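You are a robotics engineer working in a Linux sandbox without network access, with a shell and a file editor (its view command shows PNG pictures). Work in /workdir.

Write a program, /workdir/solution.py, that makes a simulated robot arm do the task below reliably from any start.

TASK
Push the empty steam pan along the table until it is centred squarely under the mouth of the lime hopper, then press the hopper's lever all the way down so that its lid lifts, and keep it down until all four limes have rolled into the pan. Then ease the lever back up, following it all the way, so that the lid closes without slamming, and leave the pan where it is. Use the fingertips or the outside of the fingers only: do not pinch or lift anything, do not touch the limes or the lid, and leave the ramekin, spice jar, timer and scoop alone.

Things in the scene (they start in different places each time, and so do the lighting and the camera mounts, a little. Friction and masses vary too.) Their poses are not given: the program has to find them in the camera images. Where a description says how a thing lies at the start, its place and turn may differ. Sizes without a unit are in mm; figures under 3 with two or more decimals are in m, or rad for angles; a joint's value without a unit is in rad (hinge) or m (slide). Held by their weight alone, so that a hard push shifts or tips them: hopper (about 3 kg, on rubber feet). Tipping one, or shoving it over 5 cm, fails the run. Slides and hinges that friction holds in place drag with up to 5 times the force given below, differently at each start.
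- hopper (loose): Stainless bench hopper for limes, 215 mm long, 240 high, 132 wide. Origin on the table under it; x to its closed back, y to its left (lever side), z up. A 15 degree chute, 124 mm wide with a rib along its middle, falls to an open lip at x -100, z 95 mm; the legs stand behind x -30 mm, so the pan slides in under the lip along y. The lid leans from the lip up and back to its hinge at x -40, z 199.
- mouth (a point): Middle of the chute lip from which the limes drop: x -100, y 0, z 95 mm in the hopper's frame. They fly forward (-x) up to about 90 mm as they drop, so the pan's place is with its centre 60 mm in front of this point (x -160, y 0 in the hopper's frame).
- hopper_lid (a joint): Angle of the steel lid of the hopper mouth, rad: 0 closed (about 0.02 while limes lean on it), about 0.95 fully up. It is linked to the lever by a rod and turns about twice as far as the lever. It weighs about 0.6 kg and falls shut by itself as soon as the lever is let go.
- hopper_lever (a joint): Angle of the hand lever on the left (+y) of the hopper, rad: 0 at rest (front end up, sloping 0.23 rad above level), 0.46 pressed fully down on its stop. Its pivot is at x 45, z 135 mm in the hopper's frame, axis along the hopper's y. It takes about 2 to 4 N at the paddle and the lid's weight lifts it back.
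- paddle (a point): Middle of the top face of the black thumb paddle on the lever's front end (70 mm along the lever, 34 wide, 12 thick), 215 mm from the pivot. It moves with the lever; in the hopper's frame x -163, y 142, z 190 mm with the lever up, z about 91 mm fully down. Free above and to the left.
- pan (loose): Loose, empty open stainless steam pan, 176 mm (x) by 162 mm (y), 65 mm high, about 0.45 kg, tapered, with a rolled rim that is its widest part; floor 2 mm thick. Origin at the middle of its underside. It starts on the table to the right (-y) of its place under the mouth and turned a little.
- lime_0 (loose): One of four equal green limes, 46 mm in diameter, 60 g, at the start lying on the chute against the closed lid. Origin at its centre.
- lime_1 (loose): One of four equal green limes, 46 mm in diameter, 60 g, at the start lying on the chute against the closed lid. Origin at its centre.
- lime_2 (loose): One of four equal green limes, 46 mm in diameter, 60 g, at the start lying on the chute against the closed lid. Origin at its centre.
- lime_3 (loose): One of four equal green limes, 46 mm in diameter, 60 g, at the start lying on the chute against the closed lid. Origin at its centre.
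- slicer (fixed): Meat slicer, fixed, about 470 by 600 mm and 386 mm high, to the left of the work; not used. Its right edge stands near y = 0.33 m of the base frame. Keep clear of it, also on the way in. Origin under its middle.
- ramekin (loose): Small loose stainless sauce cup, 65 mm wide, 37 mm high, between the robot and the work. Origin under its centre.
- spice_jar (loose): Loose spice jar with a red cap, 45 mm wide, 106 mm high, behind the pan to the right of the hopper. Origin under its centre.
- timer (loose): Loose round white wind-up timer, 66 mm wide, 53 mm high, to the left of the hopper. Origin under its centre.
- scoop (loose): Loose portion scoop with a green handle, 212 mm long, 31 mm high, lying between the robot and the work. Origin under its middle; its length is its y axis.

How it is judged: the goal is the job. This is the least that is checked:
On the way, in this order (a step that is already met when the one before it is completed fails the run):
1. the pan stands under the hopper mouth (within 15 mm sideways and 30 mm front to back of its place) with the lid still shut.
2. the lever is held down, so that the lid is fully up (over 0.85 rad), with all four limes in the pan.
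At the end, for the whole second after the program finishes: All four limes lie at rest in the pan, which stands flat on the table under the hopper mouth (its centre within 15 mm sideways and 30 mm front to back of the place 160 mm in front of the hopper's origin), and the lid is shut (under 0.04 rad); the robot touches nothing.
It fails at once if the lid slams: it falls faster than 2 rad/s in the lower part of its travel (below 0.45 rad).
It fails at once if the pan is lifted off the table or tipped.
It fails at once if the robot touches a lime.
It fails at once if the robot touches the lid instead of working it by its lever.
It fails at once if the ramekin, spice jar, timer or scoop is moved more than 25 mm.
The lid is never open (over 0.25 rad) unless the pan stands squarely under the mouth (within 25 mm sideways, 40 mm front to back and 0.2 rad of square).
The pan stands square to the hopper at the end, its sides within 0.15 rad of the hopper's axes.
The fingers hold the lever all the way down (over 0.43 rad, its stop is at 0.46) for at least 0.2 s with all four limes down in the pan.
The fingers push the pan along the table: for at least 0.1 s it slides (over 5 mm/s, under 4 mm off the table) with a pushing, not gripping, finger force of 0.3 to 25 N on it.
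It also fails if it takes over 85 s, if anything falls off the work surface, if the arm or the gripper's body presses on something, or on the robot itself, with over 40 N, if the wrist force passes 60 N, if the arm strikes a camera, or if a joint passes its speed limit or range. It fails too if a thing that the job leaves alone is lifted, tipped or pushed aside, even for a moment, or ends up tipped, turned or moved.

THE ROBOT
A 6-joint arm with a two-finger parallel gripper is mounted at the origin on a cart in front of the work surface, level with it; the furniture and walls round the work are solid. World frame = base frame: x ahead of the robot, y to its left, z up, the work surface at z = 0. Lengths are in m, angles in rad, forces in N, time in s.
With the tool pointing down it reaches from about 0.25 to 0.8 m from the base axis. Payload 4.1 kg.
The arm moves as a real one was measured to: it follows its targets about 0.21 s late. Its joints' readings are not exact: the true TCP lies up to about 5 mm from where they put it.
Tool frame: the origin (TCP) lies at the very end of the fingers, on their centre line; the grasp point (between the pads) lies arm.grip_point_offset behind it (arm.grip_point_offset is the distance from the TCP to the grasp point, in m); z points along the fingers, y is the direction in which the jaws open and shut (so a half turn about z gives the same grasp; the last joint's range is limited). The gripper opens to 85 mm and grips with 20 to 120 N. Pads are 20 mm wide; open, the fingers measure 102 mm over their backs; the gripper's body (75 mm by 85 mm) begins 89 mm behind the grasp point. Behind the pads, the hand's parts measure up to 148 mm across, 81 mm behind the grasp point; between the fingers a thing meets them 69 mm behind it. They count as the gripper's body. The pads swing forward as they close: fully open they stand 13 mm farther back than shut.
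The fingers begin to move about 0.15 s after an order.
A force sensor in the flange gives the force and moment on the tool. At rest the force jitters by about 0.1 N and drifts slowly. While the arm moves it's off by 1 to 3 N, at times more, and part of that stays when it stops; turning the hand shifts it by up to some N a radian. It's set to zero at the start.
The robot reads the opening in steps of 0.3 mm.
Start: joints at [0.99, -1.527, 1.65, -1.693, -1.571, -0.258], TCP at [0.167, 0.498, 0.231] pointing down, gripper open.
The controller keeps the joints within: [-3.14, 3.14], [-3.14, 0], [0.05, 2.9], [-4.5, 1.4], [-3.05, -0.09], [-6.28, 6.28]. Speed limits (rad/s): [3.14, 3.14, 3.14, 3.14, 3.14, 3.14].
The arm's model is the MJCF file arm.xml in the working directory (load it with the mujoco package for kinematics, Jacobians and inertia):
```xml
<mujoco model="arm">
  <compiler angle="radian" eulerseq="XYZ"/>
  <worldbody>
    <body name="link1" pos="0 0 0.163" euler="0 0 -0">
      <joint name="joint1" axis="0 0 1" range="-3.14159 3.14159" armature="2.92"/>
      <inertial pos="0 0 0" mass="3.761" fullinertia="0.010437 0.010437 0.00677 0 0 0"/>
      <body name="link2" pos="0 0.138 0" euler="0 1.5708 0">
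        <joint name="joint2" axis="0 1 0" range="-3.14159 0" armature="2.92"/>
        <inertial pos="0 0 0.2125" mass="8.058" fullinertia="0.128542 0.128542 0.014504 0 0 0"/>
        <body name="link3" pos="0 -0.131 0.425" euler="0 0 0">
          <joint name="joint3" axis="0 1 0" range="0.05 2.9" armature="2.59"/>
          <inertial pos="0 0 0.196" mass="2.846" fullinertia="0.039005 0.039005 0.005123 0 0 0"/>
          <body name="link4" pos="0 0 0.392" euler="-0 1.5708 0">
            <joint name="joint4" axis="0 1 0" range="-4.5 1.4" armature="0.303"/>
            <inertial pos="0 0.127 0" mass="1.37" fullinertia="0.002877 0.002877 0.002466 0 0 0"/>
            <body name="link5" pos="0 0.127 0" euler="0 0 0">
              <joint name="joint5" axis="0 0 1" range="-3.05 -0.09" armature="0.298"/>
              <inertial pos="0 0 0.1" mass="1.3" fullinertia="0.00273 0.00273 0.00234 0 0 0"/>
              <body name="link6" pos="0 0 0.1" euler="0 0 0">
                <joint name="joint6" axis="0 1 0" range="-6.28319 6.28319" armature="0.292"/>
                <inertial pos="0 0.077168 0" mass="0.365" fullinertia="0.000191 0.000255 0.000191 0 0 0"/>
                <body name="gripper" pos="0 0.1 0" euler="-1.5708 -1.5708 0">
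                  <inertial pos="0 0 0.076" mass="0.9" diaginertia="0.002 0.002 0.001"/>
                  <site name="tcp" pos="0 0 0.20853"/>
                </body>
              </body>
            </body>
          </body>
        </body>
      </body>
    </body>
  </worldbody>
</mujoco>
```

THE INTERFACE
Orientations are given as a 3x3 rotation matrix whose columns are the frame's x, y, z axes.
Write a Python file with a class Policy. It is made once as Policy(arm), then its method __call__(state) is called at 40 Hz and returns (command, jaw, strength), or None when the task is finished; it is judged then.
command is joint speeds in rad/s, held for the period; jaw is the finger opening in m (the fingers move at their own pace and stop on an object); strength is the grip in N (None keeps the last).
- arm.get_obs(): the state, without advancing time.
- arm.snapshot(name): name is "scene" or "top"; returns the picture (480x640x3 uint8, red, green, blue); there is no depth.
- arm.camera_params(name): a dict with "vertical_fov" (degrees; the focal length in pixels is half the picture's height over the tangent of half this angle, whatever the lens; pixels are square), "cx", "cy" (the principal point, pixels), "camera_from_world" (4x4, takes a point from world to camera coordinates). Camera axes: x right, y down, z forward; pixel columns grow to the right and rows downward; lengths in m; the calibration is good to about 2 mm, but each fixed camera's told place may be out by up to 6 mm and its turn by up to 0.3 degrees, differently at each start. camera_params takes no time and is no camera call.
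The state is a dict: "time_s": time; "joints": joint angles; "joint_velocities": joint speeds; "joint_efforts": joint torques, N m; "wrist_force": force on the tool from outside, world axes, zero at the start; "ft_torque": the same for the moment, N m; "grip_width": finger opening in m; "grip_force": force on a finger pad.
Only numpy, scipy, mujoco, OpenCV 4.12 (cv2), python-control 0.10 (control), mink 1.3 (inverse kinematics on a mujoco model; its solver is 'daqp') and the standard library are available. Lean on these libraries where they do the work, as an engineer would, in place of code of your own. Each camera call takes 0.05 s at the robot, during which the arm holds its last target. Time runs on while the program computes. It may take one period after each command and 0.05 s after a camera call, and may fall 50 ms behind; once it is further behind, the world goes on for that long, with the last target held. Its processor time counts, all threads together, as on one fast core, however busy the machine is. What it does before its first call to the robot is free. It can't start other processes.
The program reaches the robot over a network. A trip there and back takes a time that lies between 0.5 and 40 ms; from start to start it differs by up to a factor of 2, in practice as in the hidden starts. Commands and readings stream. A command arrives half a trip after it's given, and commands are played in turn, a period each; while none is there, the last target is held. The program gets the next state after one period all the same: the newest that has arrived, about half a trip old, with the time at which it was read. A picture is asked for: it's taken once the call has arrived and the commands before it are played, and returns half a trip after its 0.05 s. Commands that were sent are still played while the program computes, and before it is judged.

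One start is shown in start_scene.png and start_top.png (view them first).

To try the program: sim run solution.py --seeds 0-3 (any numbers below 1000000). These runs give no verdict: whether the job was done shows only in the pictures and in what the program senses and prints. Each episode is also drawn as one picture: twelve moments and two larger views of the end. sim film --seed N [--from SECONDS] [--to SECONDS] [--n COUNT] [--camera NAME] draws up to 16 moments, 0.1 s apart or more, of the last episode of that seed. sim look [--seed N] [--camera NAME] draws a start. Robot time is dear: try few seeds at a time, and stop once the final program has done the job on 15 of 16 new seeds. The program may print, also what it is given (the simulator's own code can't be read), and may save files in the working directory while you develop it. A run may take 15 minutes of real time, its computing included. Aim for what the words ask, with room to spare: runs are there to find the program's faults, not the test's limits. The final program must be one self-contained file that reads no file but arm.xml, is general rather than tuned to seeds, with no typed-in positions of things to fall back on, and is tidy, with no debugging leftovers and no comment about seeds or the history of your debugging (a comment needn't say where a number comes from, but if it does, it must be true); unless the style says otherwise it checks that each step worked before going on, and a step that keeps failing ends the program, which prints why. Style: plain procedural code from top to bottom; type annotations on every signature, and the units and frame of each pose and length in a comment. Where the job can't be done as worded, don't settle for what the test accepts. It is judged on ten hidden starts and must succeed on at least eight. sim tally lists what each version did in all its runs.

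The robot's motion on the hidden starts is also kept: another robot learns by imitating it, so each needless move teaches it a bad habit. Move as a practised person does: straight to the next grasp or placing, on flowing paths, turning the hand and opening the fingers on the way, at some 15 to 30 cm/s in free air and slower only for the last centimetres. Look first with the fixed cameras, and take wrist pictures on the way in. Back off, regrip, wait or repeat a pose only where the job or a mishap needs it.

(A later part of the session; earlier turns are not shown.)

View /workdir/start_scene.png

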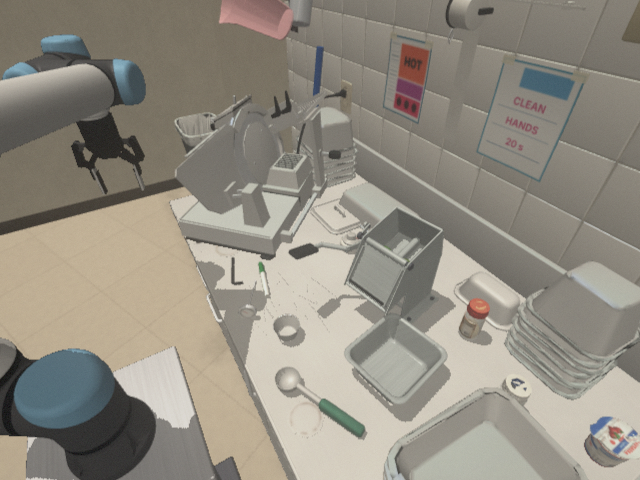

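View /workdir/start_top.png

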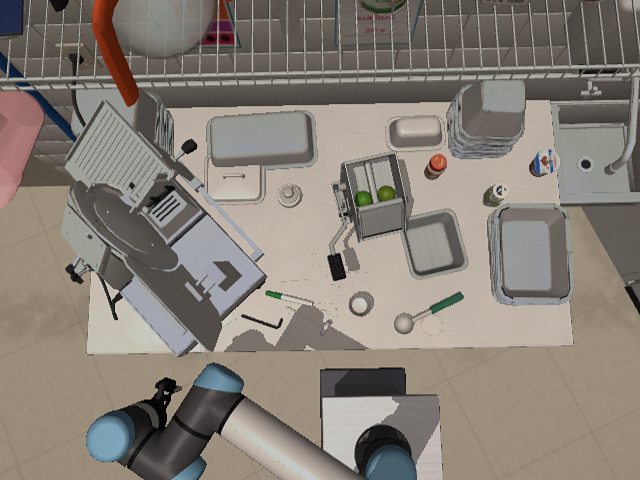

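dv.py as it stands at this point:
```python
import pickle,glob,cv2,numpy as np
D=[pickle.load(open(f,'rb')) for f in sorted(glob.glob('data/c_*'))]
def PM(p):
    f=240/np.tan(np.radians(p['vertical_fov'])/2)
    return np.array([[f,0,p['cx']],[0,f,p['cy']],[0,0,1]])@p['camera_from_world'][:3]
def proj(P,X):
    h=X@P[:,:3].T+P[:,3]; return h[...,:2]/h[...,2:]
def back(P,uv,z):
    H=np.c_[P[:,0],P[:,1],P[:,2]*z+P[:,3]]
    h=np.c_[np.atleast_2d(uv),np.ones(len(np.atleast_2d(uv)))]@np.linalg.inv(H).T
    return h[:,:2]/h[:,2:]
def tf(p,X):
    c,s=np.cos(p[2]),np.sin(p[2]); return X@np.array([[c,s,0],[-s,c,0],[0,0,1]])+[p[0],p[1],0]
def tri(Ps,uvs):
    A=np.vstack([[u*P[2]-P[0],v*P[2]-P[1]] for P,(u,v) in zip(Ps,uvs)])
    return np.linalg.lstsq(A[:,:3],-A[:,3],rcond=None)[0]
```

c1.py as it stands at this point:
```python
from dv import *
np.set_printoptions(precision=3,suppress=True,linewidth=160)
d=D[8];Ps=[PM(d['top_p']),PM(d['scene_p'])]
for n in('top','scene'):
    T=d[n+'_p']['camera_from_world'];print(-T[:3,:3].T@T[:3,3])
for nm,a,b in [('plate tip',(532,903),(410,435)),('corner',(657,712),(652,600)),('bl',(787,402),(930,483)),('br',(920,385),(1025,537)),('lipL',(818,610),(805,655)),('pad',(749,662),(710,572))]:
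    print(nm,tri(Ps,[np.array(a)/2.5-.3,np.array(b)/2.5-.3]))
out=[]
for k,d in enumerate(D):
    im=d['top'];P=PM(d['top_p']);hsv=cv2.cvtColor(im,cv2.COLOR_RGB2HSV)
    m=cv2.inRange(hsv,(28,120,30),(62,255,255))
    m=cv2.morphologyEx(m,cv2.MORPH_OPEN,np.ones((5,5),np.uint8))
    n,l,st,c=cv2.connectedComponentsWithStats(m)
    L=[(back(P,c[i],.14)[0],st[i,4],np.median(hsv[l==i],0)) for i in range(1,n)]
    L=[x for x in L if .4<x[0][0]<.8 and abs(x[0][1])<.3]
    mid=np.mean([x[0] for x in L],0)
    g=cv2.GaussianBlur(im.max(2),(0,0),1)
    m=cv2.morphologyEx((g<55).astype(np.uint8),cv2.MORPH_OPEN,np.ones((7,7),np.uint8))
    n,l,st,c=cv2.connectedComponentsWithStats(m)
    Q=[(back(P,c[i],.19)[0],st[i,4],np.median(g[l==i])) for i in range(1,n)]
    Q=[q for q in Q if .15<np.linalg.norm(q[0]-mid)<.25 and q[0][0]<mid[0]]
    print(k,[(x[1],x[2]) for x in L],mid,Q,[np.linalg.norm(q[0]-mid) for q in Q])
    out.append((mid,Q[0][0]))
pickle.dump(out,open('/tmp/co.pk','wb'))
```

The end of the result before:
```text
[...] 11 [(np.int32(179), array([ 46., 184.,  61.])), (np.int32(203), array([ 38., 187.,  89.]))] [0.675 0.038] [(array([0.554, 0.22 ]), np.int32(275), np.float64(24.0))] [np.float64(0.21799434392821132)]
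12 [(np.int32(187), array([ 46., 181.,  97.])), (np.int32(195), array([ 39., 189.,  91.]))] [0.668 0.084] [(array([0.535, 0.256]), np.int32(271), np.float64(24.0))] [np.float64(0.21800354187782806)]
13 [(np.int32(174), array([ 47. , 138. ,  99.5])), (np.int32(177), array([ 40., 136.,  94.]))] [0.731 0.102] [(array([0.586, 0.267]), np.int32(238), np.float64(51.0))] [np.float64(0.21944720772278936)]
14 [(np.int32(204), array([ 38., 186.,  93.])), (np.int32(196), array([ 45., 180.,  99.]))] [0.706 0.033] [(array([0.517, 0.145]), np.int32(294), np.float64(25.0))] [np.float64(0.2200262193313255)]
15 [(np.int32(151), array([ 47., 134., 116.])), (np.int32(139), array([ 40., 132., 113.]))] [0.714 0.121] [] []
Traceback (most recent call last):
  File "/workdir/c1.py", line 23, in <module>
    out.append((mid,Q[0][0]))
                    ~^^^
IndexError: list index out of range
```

```bash
cd /workdir; sed -i 's/(28,120,30)/(28,80,25)/; s/g<55/g<0.5*np.median(g[150:330,280:480])/' c1.py; python c1.py | sed 's/np.int32//g;s/np.float64//g;s/array//g' | tail -20; cat > c2.py <<'E'
from dv import *
co=pickle.load(open('/tmp/co.pk','rb'))
poses=[]
for mid,pad in co:
    v=pad-mid; yaw=np.arctan2(v[1],v[0])-np.arctan2(.142,-.166); yaw=(yaw+np.pi)%(2*np.pi)-np.pi
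    o=pad-tf((0,0,yaw),np.array([-.163,.142,0]))[:2]; poses.append(np.r_[o,yaw])
poses=np.array(poses);print(poses.round(3));np.save('/tmp/hp.npy',poses)
E
python c2.py
```

```text
0 [((220), ([ 38. , 191. ,  87.5])), ((212), ([ 45., 184.,  93.]))] [0.707 0.06 ] [(([ 0.579, -0.11 ]), (818), (72.0)), (([0.515, 0.163]), (344), (24.0))] [(0.21276348366011436), (0.2184265355142995)]
1 [((193), ([ 46., 178.,  96.])), ((202), ([ 38., 185.,  91.]))] [0.712 0.069] [(([0.593, 0.253]), (320), (24.0))] [(0.21884319799436042)]
2 [((197), ([ 46., 181.,  65.])), ((200), ([ 38., 188.,  95.]))] [ 0.677 -0.022] [(([0.55 , 0.157]), (312), (23.0)), (([ 0.491, -0.013]), (344), (77.0))] [(0.2193236861507404), (0.18637917272724744)]
3 [((198), ([ 46., 178.,  94.])), ((212), ([ 38., 183.,  88.]))] [0.69  0.046] [(([0.518, 0.183]), (392), (29.0))] [(0.21995501182612187)]
4 [((194), ([ 46., 184., 108.])), ((190), ([ 38., 191., 103.]))] [0.71  0.005] [(([0.585, 0.183]), (335), (26.0)), (([ 0.525, -0.097]), (704), (83.0))] [(0.21732058191006198), (0.21114408168374943)]
5 [((197), ([ 45., 186., 103.])), ((191), ([ 37., 193.,  98.]))] [0.692 0.085] [(([0.548, 0.249]), (338), (26.0)), (([ 0.546, -0.016]), (49), (82.0))] [(0.21828191668652516), (0.17770317144630737)]
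6 [((192), ([ 48., 126.,  96.])), ((195), ([ 40., 125.,  92.]))] [0.665 0.072] [(([0.512, 0.228]), (312), (53.0))] [(0.21859995485111772)]
7 [((216), ([ 46., 185.,  86.])), ((210), ([ 39., 193.,  83.]))] [0.708 0.135] [(([0.567, 0.301]), (385), (22.0)), (([0.54 , 0.048]), (717), (64.0))] [(0.21765537951809763), (0.18932891053855005)]
8 [((193), ([ 37., 194., 101.])), ((201), ([ 44., 187., 105.]))] [0.692 0.081] [(([0.508, 0.2  ]), (349), (28.0))] [(0.21906435784011047)]
9 [((195), ([ 38., 191.,  95.])), ((207), ([ 46., 183.,  98.]))] [0.698 0.057] [(([0.514, 0.179]), (331), (31.0))] [(0.2196545175931675)]
10 [((178), ([ 46., 163.,  99.])), ((182), ([ 38., 170.,  94.]))] [0.729 0.012] [(([0.597, 0.187]), (308), (54.0))] [(0.21941754200624108)]
11 [((193), ([ 46., 183.,  61.])), ((206), ([ 38., 186.,  89.]))] [0.675 0.038] [(([0.553, 0.22 ]), (303), (24.0)), (([ 0.525, -0.013]), (88), (74.0)), (([ 0.506, -0.052]), (135), (74.0))] [(0.21836680109211246), (0.1588360226821848), (0.19160731018917948)]
12 [((193), ([ 46., 181.,  96.])), ((201), ([ 39., 189.,  91.]))] [0.668 0.084] [(([0.534, 0.256]), (337), (24.0)), (([ 0.529, -0.024]), (114), (81.0))] [(0.2184751731726137), (0.176348235067186)]
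13 [((199), ([ 47., 137.,  97.])), ((200), ([ 40. , 135. ,  93.5]))] [0.73  0.102] [(([0.585, 0.267]), (326), (51.0))] [(0.2192012064750908)]
14 [((208), ([ 38., 186.,  93.])), ((207), ([ 45., 179.,  98.]))] [0.706 0.033] [(([ 0.55 , -0.143]), (466), (75.0)), (([0.518, 0.146]), (367), (25.0))] [(0.2356009924652613), (0.2191570395335283)]
15 [((185), ([ 47., 133., 113.])), ((177), ([ 40., 130., 109.]))] [0.714 0.122] [(([0.59 , 0.302]), (306), (60.0))] [(0.21810291204418783)]
16 [((224), ([ 44., 145.,  88.])), ((217), ([ 36., 149.,  84.]))] [ 0.665 -0.007] [(([ 0.498, -0.126]), (652), (78.0)), (([0.512, 0.15 ]), (335), (51.0))] [(0.20502609710630748), (0.21876361352957288)]
17 [((204), ([ 46., 184., 102.])), ((202), ([ 39., 191.,  98.]))] [0.662 0.056] [(([0.511, 0.215]), (346), (29.0)), (([ 0.498, -0.098]), (743), (77.0))] [(0.21927667346213509), (0.22459070155827993)]
18 [((191), ([ 46., 183.,  91.])), ((207), ([ 38., 189.,  86.]))] [0.653 0.03 ] [(([0.528, 0.201]), (443), (23.0))] [(0.21164945565270726)]
19 [((200), ([ 46., 170.,  90.])), ((205), ([ 38., 181.,  85.]))] [0.667 0.035] [(([0.542, 0.214]), (315), (49.0)), (([ 0.457, -0.067]), (370), (66.0))] [(0.21885893603630924), (0.23330101919924595)]
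[[ 0.711  0.061  1.632]
 [ 0.709  0.071 -0.285]
 [ 0.674 -0.02  -0.246]
 [ 0.686  0.047  0.036]
 [ 0.707  0.005 -0.25 ]
 [ 0.689  0.085 -0.144]
 [ 0.662  0.072 -0.086]
 [ 0.706  0.135 -0.157]
 [ 0.689  0.081  0.136]
 [ 0.694  0.058  0.123]
 [ 0.726  0.014 -0.216]
 [ 0.672  0.039 -0.273]
 [ 0.666  0.084 -0.202]
 [ 0.726  0.103 -0.142]
 [ 0.695  0.017  1.554]
 [ 0.711  0.122 -0.262]
 [ 0.675 -0.002  1.333]
 [ 0.658  0.057 -0.103]
 [ 0.655  0.025 -0.231]
 [ 0.663  0.036 -0.256]]
```

```bash
cd /workdir; sed -i 's/Q\[0\]\[0\]))/min(Q,key=lambda q:q[2])[0]))/' c1.py; python c1.py >/dev/null; python c2.py >/dev/null; cat > rect.py <<'E'
from dv import *
def rect(poses,cam,fn,ur,vr,res=.0004,grad=False,ids=None):
    U,V=np.meshgrid(np.arange(*ur,res),np.arange(vr[1],vr[0],-res));X=fn(U,V);acc=0;ids=ids or range(len(poses))
    for k in ids:
        d=D[k];p=poses[k];uv=proj(PM(d[cam+'_p']),tf(p,X)).astype(np.float32)
        r=cv2.remap(d[cam].astype(np.float32),uv[...,0],uv[...,1],cv2.INTER_CUBIC);acc=acc+r/r.mean()
    im=np.clip(acc/len(ids)*130,0,255).astype(np.uint8)[:,:,::-1].copy()
    for u in np.arange(np.ceil(ur[0]/.02)*.02,ur[1],.02):
        x=int((u-ur[0])/res);cv2.putText(im,f'{u*1000:.0f}',(x-12,12),0,.35,(0,0,255))
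        for v in np.arange(np.ceil(vr[0]/.02)*.02,vr[1],.02):
            y=int((vr[1]-v)/res);cv2.circle(im,(x,y),1,(0,0,255),-1);cv2.putText(im,f'{v*1000:.0f}',(0,y+4),0,.35,(0,0,255))
    return im
if __name__=='__main__':
    hp=np.load('/tmp/hp.npy')
    a=rect(hp,'top',lambda U,V:np.stack([U,V,0*U+.24],-1),(-.24,.14),(-.12,.2))
    b=rect(hp,'top',lambda U,V:np.stack([U,V,0*U+.095],-1),(-.24,.14),(-.12,.2))
    c=rect(hp,'scene',lambda U,V:np.stack([U,0*U-.066,V],-1),(-.24,.14),(-.04,.28))
    e=rect(hp,'scene',lambda U,V:np.stack([U,0*U+.066,V],-1),(-.24,.14),(-.04,.28))
    cv2.imwrite('/tmp/a.png',np.vstack([np.hstack([a,b]),np.hstack([c,e])]))
E
python rect.py
```

View /tmp/a.png

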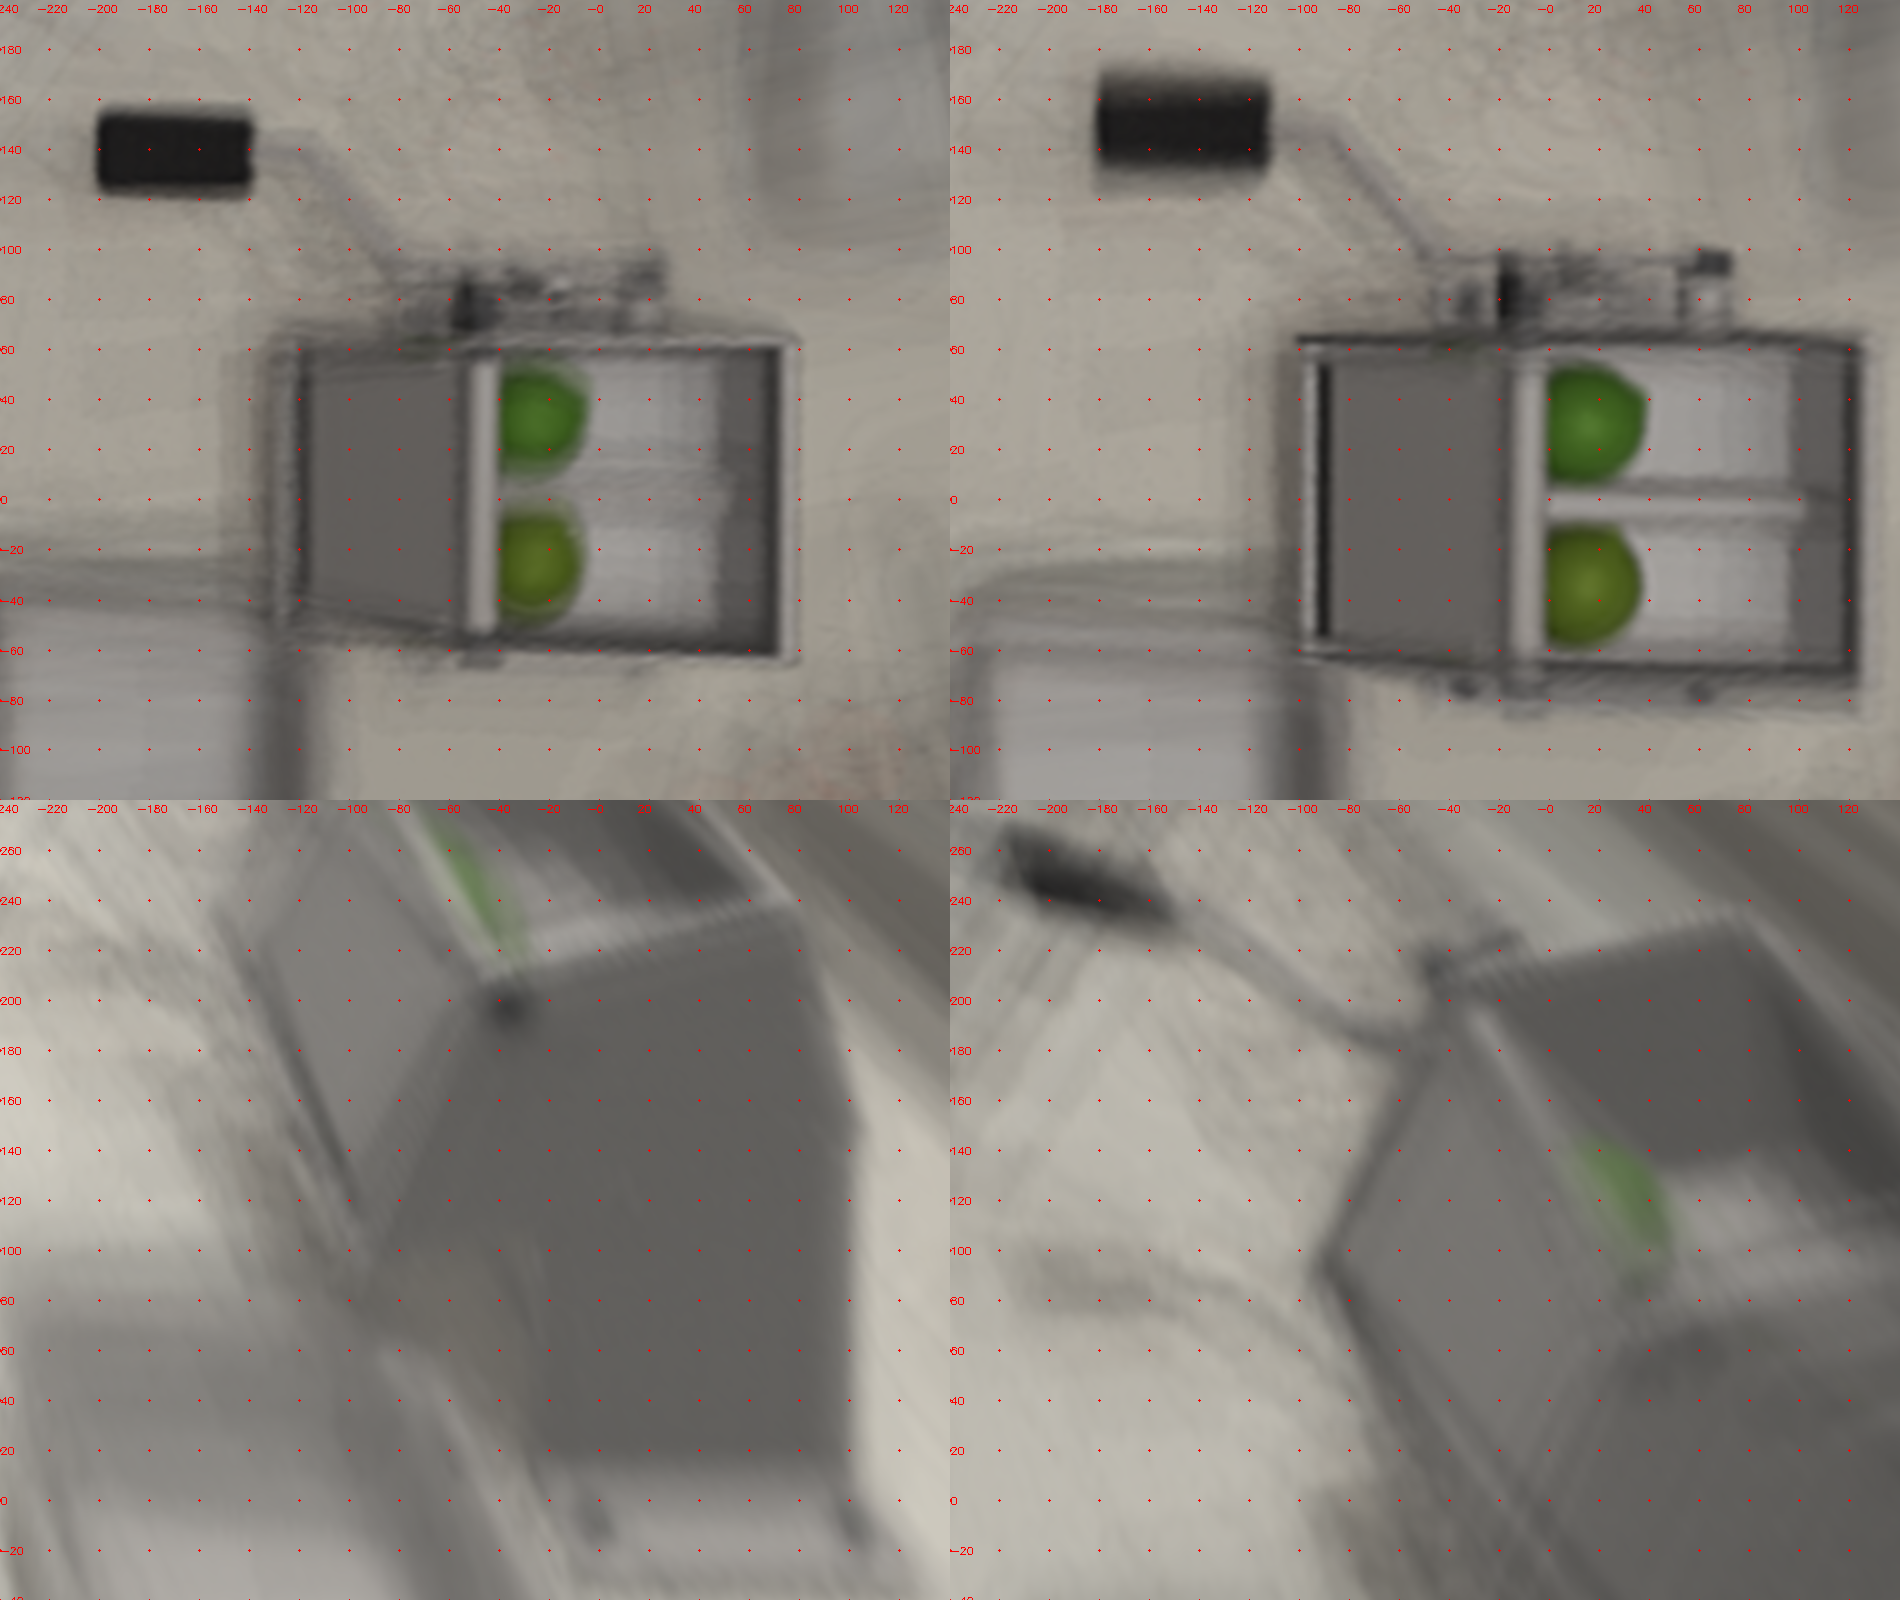

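```bash
cd /workdir; cat > ef.py <<'E'
from dv import *
def grads(im,s):
    g=cv2.GaussianBlur(np.log(cv2.cvtColor(im,cv2.COLOR_RGB2GRAY).astype(np.float32)+20),(0,0),s)
    return np.dstack([cv2.Sobel(g,-1,1,0,scale=1/8),cv2.Sobel(g,-1,0,1,scale=1/8)])
def ring(hx,hy,r,z,sign,n=9):
    pts=[]
    for k,(sx,sy) in enumerate([(1,1),(-1,1),(-1,-1),(1,-1)]):
        a=np.linspace(0,np.pi/2,4)+k*np.pi/2
        pts+=list(np.c_[sx*(hx-r)+r*np.cos(a),sy*(hy-r)+r*np.sin(a),0*a+z])
    return poly(pts+pts[:1],sign)
def poly(pts,sign,step=8):
    out=[];pts=np.array(pts,float)
    for a,b in zip(pts[:-1],pts[1:]):
        L=np.linalg.norm(b-a);n=max(1,round(L/step))
        for t in (np.arange(n)+.5)/n: out.append(np.r_[(a+t*(b-a))/1000,(b-a)/L,sign])
    return np.array(out)
def place(poses,X):
    c,s=np.cos(poses[:,2:]),np.sin(poses[:,2:])
    return np.stack([poses[:,:1]+c*X[:,0]-s*X[:,1],poses[:,1:2]+s*X[:,0]+c*X[:,1],0*c+X[:,2]],-1)
def resp(G,P,M,poses):
    a=proj(P,place(poses,M[:,:3]));t=proj(P,place(poses,M[:,:3]+.001*M[:,3:6]))-a
    t/=np.linalg.norm(t,axis=-1,keepdims=True)
    g=cv2.remap(G,a.astype(np.float32),None,cv2.INTER_LINEAR)
    n=g[...,0]*t[...,1]-g[...,1]*t[...,0]   # >0: brighter on the left of travel
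    al=np.abs((g*t).sum(-1))
    v=np.where(M[:,6]==0,np.abs(n),n*M[:,6])
    v=np.maximum(v-al,0)
    return v/(v+.06)
def grid(*ax): return np.stack(np.meshgrid(*ax,indexing='ij'),-1).reshape(-1,3)
def refine(G,P,M,p,step=.003,it=5):
    u=grid(*[np.arange(-2,3.)]*3)*[1,1,10]
    for i in range(it):
        c=p+u*step;s=resp(G,P,M,c).mean(1);p=c[s.argmax()];step/=2
    return p,s.max()
def rel(h,p):
    return np.r_[tf((0,0,-h[2]),np.r_[p[:2]-h[:2],0])[:2],p[2]-h[2]]
E
cat > c3.py <<'E'
from ef import *
from rect import rect
np.set_printoptions(precision=3,suppress=True,linewidth=160)
hp=np.load('/tmp/hp.npy')
M=np.vstack([ring(88,81,24,63,0),ring(79,72,17,64,-1)])
PP={'top':[],'scene':[]}
for k,d in enumerate(D):
    h=hp[k];c=grid(np.arange(-.22,-.1,.005),np.arange(-.24,-.04,.005),np.arange(-.42,.43,.06))
    c=np.c_[tf(h,c*[1,1,0])[:,:2],c[:,2]+h[2]]
    for cam in PP:
        P=PM(d[cam+'_p']);s=resp(grads(d[cam],1.2),P,M[::2],c).mean(1)
        p,sc=refine(grads(d[cam],.7),P,M,c[s.argmax()]);PP[cam].append(p)
        print(k,cam,rel(h,p),round(sc,2),end='   ')
    print()
pickle.dump(PP,open('/tmp/pp.pk','wb'))
im=[rect(PP[c],c,lambda U,V:np.stack([U,V,0*U+z],-1),(-.12,.12),(-.11,.11),res=.0003) for z in (.064,.002) for c in PP]
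cv2.imwrite('/tmp/a.png',np.vstack([np.hstack(im[:2]),np.hstack(im[2:])]))
E
python c3.py
```

View /tmp/a.png

```text
0 top [-0.16  -0.134 -0.028] 0.6   0 scene [-0.156 -0.145 -0.004] 0.49   
1 top [-0.15  -0.095  0.051] 0.49   1 scene [-0.155 -0.096  0.069] 0.45   
2 top [-0.156 -0.109 -0.141] 0.56   2 scene [-0.164 -0.108 -0.143] 0.47   
3 top [-0.169 -0.132 -0.118] 0.6   3 scene [-0.169 -0.127 -0.116] 0.53   
4 top [-0.156 -0.134 -0.109] 0.58   4 scene [-0.153 -0.136 -0.088] 0.5   
5 top [-0.166 -0.137 -0.135] 0.63   5 scene [-0.164 -0.137 -0.116] 0.54   
6 top [-0.145 -0.119 -0.049] 0.53   6 scene [-0.145 -0.113 -0.043] 0.45   
7 top [-0.162 -0.098  0.098] 0.59   7 scene [-0.17  -0.099  0.082] 0.49   
8 top [-0.146 -0.137 -0.038] 0.55   8 scene [-0.143 -0.136 -0.03 ] 0.45   
9 top [-0.151 -0.098  0.139] 0.59   9 scene [-0.159 -0.094  0.126] 0.47   
10 top [-0.159 -0.156  0.099] 0.61   10 scene [-0.155 -0.152  0.094] 0.42   
11 top [-0.166 -0.093 -0.112] 0.54   11 scene [-0.164 -0.096 -0.114] 0.39   
12 top [-0.149 -0.097  0.022] 0.55   12 scene [-0.149 -0.102  0.034] 0.47   
13 top [-0.168 -0.094 -0.148] 0.53   13 scene [-0.174 -0.094 -0.156] 0.45   
14 top [-0.153 -0.126  0.082] 0.59   14 scene [-0.154 -0.127  0.079] 0.46   
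15 top [-0.158 -0.155 -0.058] 0.57   15 scene [-0.157 -0.161 -0.047] 0.52   
16 top [-0.163 -0.135  0.032] 0.61   16 scene [-0.157 -0.135  0.036] 0.5   
17 top [-0.153 -0.165  0.096] 0.63   17 scene [-0.151 -0.157  0.103] 0.49   
18 top [-0.153 -0.114 -0.006] 0.53   18 scene [-0.151 -0.124  0.006] 0.47   
19 top [-0.163 -0.112  0.015] 0.58   19 scene [-0.171 -0.121  0.015] 0.49
```

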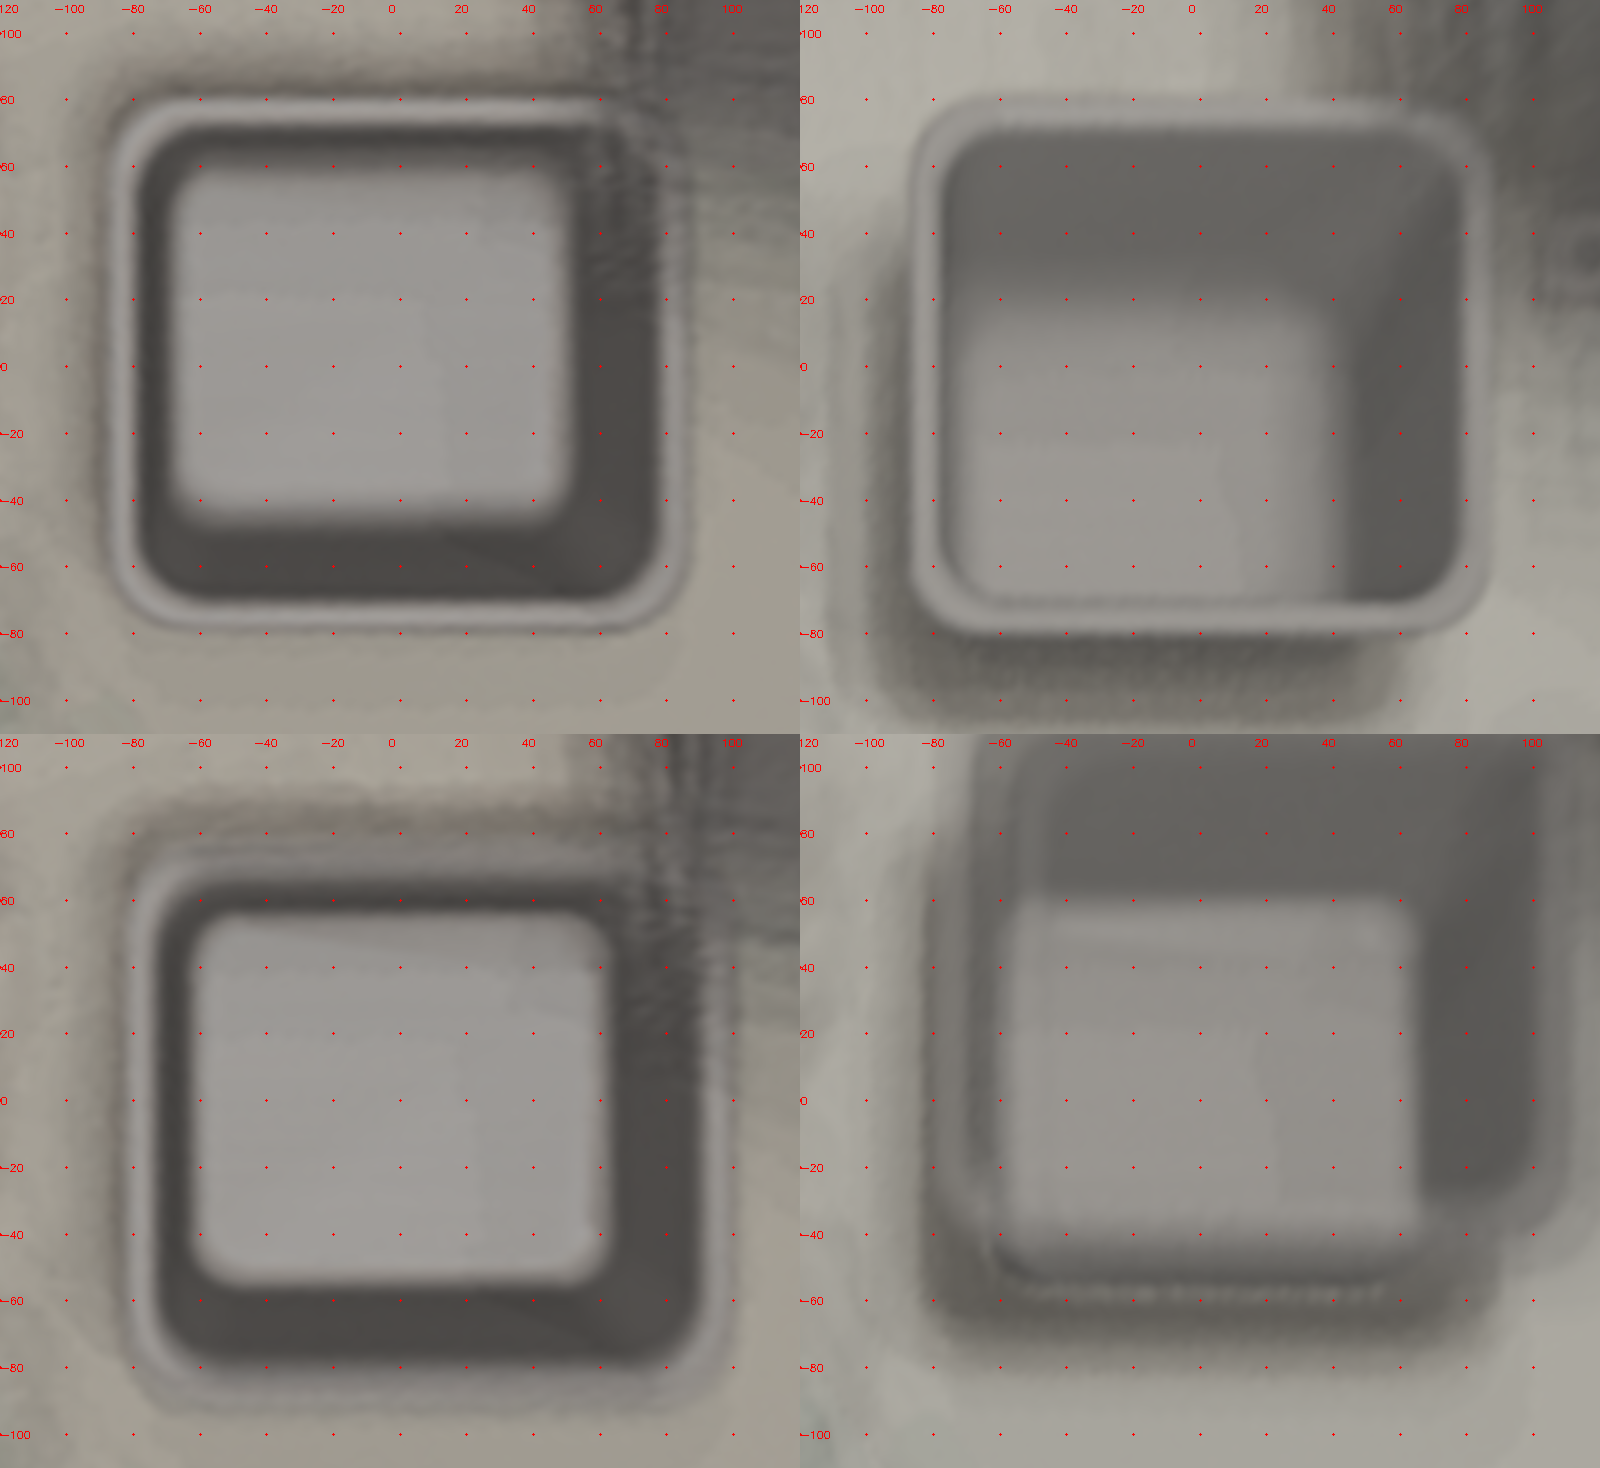

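```bash
cd /workdir; cat > c4.py <<'E'
from ef import *
from rect import rect
np.set_printoptions(precision=1,suppress=True,linewidth=160)
hp=np.load('/tmp/hp.npy');PP=pickle.load(open('/tmp/pp.pk','rb'))
PAN=np.vstack([ring(78.5,71.5,18,64,-1),ring(87,80,26,63,0)])
def pad(a,y,d=0): return (-163+a*np.cos(.23)-d*np.sin(.23),142+y,190-a*np.sin(.23)-d*np.cos(.23))
S={'top':[([pad(-35,17),pad(-35,-17)],-1),([pad(-35,-17),pad(35,-17)],-1),([pad(35,-17),pad(35,17)],-1),([pad(35,17),pad(-35,17)],-1),
 ([(73,-58,239),(73,58,239)],-1),([(-34,-55,199),(-34,55,199)],1),([(-46,-55,199),(-46,55,199)],-1),([(-93,-55,97),(-93,55,97)],1),
 ([(-35,-62,210),(70,-62,238)],-1),([(-35,62,210),(70,62,238)],1),([(-98,-64,97),(-48,-64,200)],0),([(-98,64,97),(-48,64,200)],0)],
 'scene':[([pad(35,17),pad(-35,17)],-1),([pad(-35,-17,12),pad(35,-17,12)],-1),([pad(-35,17,6),pad(-35,-17,6)],-1),([pad(35,-17),pad(35,17)],-1),
 ([(73,-58,239),(73,58,239)],-1),([(-35,62,210),(70,62,238)],1),([(-35,-66,209),(70,-66,237)],1),([(100,-66,15),(100,-66,145)],-1),([(103,-66,150),(79,-66,235)],-1),
 ([(-98,66,97),(-48,66,200)],1),([(-98,-66,97),(-48,-66,200)],1),([(-93,-55,97),(-93,55,97)],1),([(-20,-66,8),(95,-66,8)],-1)]}
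HP={}
for cam in S:
    M=np.vstack([poly(p,s,5) for p,s in S[cam]]);HP[cam]=[];prof=np.zeros((len(S[cam]),17))
    for k,d in enumerate(D):
        P=PM(d[cam+'_p']);G=grads(d[cam],.7)
        c=hp[k]+grid(np.arange(-.018,.019,.003),np.arange(-.018,.019,.003),np.arange(-.06,.061,.02))
        p=c[resp(grads(d[cam],1.2),P,M,c).mean(1).argmax()]
        p,sc=refine(G,P,M,p,.002);HP[cam].append(p)
        PP[cam][k],s2=refine(G,P,PAN,PP[cam][k],.002)
        print(cam,k,(p-hp[k])*1000,round(sc,2),round(s2,2))
        for j,(pts,s) in enumerate(S[cam]):
            m=poly(pts,s,3);a=proj(P,tf(p,m[:,:3]));t=a[-1]-a[0];t/=np.linalg.norm(t);n=np.array([t[1],-t[0]])
            uv=(a[None]+np.linspace(-4,4,17)[:,None,None]*n).astype(np.float32)
            prof[j]+=(cv2.remap(G,uv,None,1)@n).mean(1)*5
    for j in range(len(prof)):print(S[cam][j][1],prof[j].round().astype(int))
R={c:np.array([rel(h,p) for h,p in zip(HP[c],PP[c])])*1000 for c in S}
dd=R['top']-R['scene'];print(dd.T,dd.mean(0),dd.std(0))
dd=(np.array(HP['top'])-HP['scene'])*1000;print(dd.mean(0),dd.std(0))
dd=(np.array(PP['top'])-PP['scene'])*1000;print(dd.mean(0),dd.std(0))
c=rect(HP['scene'],'scene',lambda U,V:np.stack([U,0*U-.066,V],-1),(-.24,.14),(-.04,.28))
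e=rect(HP['scene'],'scene',lambda U,V:np.stack([U,0*U+.066,V],-1),(-.24,.14),(-.04,.28))
cv2.imwrite('/tmp/a.png',np.hstack([c,e]))
E
python c4.py
```

View /tmp/a.png

```text
top 0 [1.1 0.9 3.8] 0.65 0.6
top 1 [  0.9  -0.6 -13.8] 0.59 0.48
top 2 [ 1.5 -0.4 -2.5] 0.67 0.56
top 3 [ 3.  -0.3 -8.7] 0.63 0.59
top 4 [ 0.1  1.5 -3.8] 0.69 0.6
top 5 [1.4 0.5 2.5] 0.74 0.62
top 6 [ 1.6  0.9 -1.2] 0.67 0.5
top 7 [  0.4  -0.8 -11.2] 0.71 0.59
top 8 [ 2.2 -1.   0. ] 0.63 0.51
top 9 [ 1.5 -0.6  1.3] 0.65 0.58
top 10 [ 0.6 -0.4  1.3] 0.59 0.59
top 11 [ 0.5  0.  -3.8] 0.69 0.54
top 12 [ 1.5 -1.3 -7.5] 0.71 0.57
top 13 [  0.9  -1.3 -12.5] 0.63 0.53
top 14 [ 1.1  1.1 12.5] 0.6 0.57
top 15 [ 0.  -0.9 -8.7] 0.61 0.55
top 16 [ 1.4 -0.8 -5. ] 0.62 0.59
top 17 [ 1.8  0.1 -5. ] 0.69 0.6
top 18 [ -1.9   4.9 -23.7] 0.67 0.47
top 19 [ 1.8 -0.8 -5. ] 0.64 0.55
-1 [ -2  -2  -2  -4  -9 -18 -30 -40 -44 -38 -26 -13  -4   1   2   1   1]
-1 [ -1  -2  -3  -5 -11 -20 -33 -44 -48 -42 -29 -14  -3   2   2   1   1]
-1 [ -1  -1  -1  -1  -3  -8 -15 -25 -34 -39 -38 -31 -21 -11  -4  -1   0]
-1 [  0  -1  -1  -2  -6 -13 -24 -36 -44 -45 -38 -26 -15  -6  -1   0   1]
-1 [ -2  -3  -4  -4  -3  -4  -7 -13 -22 -28 -29 -24 -14  -2   7  11  11]
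1 [ -2  -1   1   6  13  18  21  20  15   9   3  -4  -9 -14 -17 -18 -15]
-1 [  6   0  -6 -12 -16 -18 -17 -13  -7   0   4   6   5   4   2   1   0]
1 [ -1  -3  -8 -15 -23 -26 -20  -3  18  33  36  26  10  -3  -9  -9  -6]
-1 [ -3  -4  -5  -6  -8 -13 -21 -26 -26 -19  -8   3   9  11  10   8   6]
1 [ 0 -3 -6 -9 -9 -5  3 10 12  9  2 -4 -6 -3  0  3  4]
0 [ -1  -2  -3  -4  -6  -9 -13 -17 -19 -16  -8   2   8   8   4   1   0]
0 [ 0 -2 -5 -8 -9 -6 -2  3  6  8  9  9  9  7  5  4  3]
scene 0 [ 4.9 -9.  10. ] 0.58 0.48
scene 1 [ -3.5  -0.5 -25. ] 0.55 0.44
scene 2 [-9.9  0.6 -8.7] 0.62 0.46
scene 3 [ -2.8   2.  -12.5] 0.67 0.54
scene 4 [ 1.6  0.4 -3.8] 0.65 0.51
scene 5 [ 0.9 -1.   0. ] 0.68 0.54
scene 6 [  2.6   4.6 -11.2] 0.64 0.45
scene 7 [ -7.5  -3.6 -22.5] 0.6 0.48
scene 8 [4.4 0.6 1.3] 0.59 0.45
scene 9 [-8.4  2.1  0. ] 0.71 0.45
scene 10 [  3.8   1.4 -11.2] 0.54 0.41
scene 11 [ -1.8  -4.5 -23.7] 0.5 0.42
scene 12 [-0.8 -7.6 -2.5] 0.67 0.47
scene 13 [ -6.6  -2.3 -20. ] 0.59 0.46
scene 14 [ 0.4 -1.8  6.3] 0.6 0.43
scene 15 [ -2.   -9.9 -27.5] 0.59 0.52
scene 16 [  6.4  -0.9 -11.2] 0.64 0.48
scene 17 [ 5.2  4.4 -6.2] 0.7 0.5
scene 18 [ -3.6  -6.4 -37.5] 0.63 0.47
scene 19 [-10.2  -9.6 -12.5] 0.63 0.48
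-1 [  1   1   1   0  -1  -4  -9 -16 -24 -30 -31 -27 -20 -11  -5  -1   1]
-1 [  0   0   0   0  -1  -2  -4  -9 -16 -25 -35 -40 -37 -28 -17  -7  -1]
-1 [  0   0   0   0  -1  -4  -8 -15 -23 -29 -31 -27 -19 -10  -3   2   4]
-1 [ -2  -3  -4  -5  -7 -12 -18 -24 -29 -30 -27 -21 -14  -8  -4  -1   2]
-1 [  3   5   7  10  11   8   2  -7 -14 -19 -20 -17 -13  -7  -3  -1   0]
1 [ 0  0  0  0  2  5  9 13 15 13  8  3 -1 -2 -1  0  2]
1 [ 0  0  0  0  1  4  7 11 14 13  8  1 -5 -8 -8 -6 -4]
-1 [  0   0  -1  -2  -5  -9 -15 -19 -21 -20 -15 -10  -5  -2  -1   0   0]
-1 [  1   1   0  -1  -3  -6 -10 -13 -14 -13 -10  -6  -4  -1   0   0   0]
1 [-3 -1  1  2  4  6  9 11 12 11  9  6  3  2  1  0  0]
1 [ 0  0  0  0  1  3  4  5  5  3  1 -1 -1  1  3  5  5]
1 [-14 -17 -18 -14  -5   6  17  24  24  20  13   6   1  -1  -1   0   1]
-1 [ -3  -2  -1   0   0  -1  -3  -6  -9 -11 -11  -9  -6  -4  -2  -1   0]
[[ -0.7  -0.7  -3.8  -7.7  -1.2  -2.5   0.3  -0.9  -2.8  -1.   -2.7  -6.1  -1.6  -2.   -1.1  -4.7  -2.1   1.7  -3.2  -4.6]
 [  0.4   0.9  -0.6  -2.1  -0.4  -0.1  -0.7  -1.    0.8   1.4   0.8   2.7   3.1   3.7   0.1   2.6   1.2  -2.7  -1.2  -0.1]
 [ -5.6   3.8  -0.6  14.4 -21.9 -13.7 -11.9 -13.8 -23.7  -6.9  -3.1 -10.6  -1.2 -32.5   2.5 -30.   -3.8   3.8 -22.5 -20. ]] [-2.4  0.4 -9.9] [ 2.2  1.6 12.1]
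[2.4 2.1 6.4] [5.1 4.6 6.9]
[ 0.7  1.7 -3.5] [ 4.8  5.4 12.4]
```

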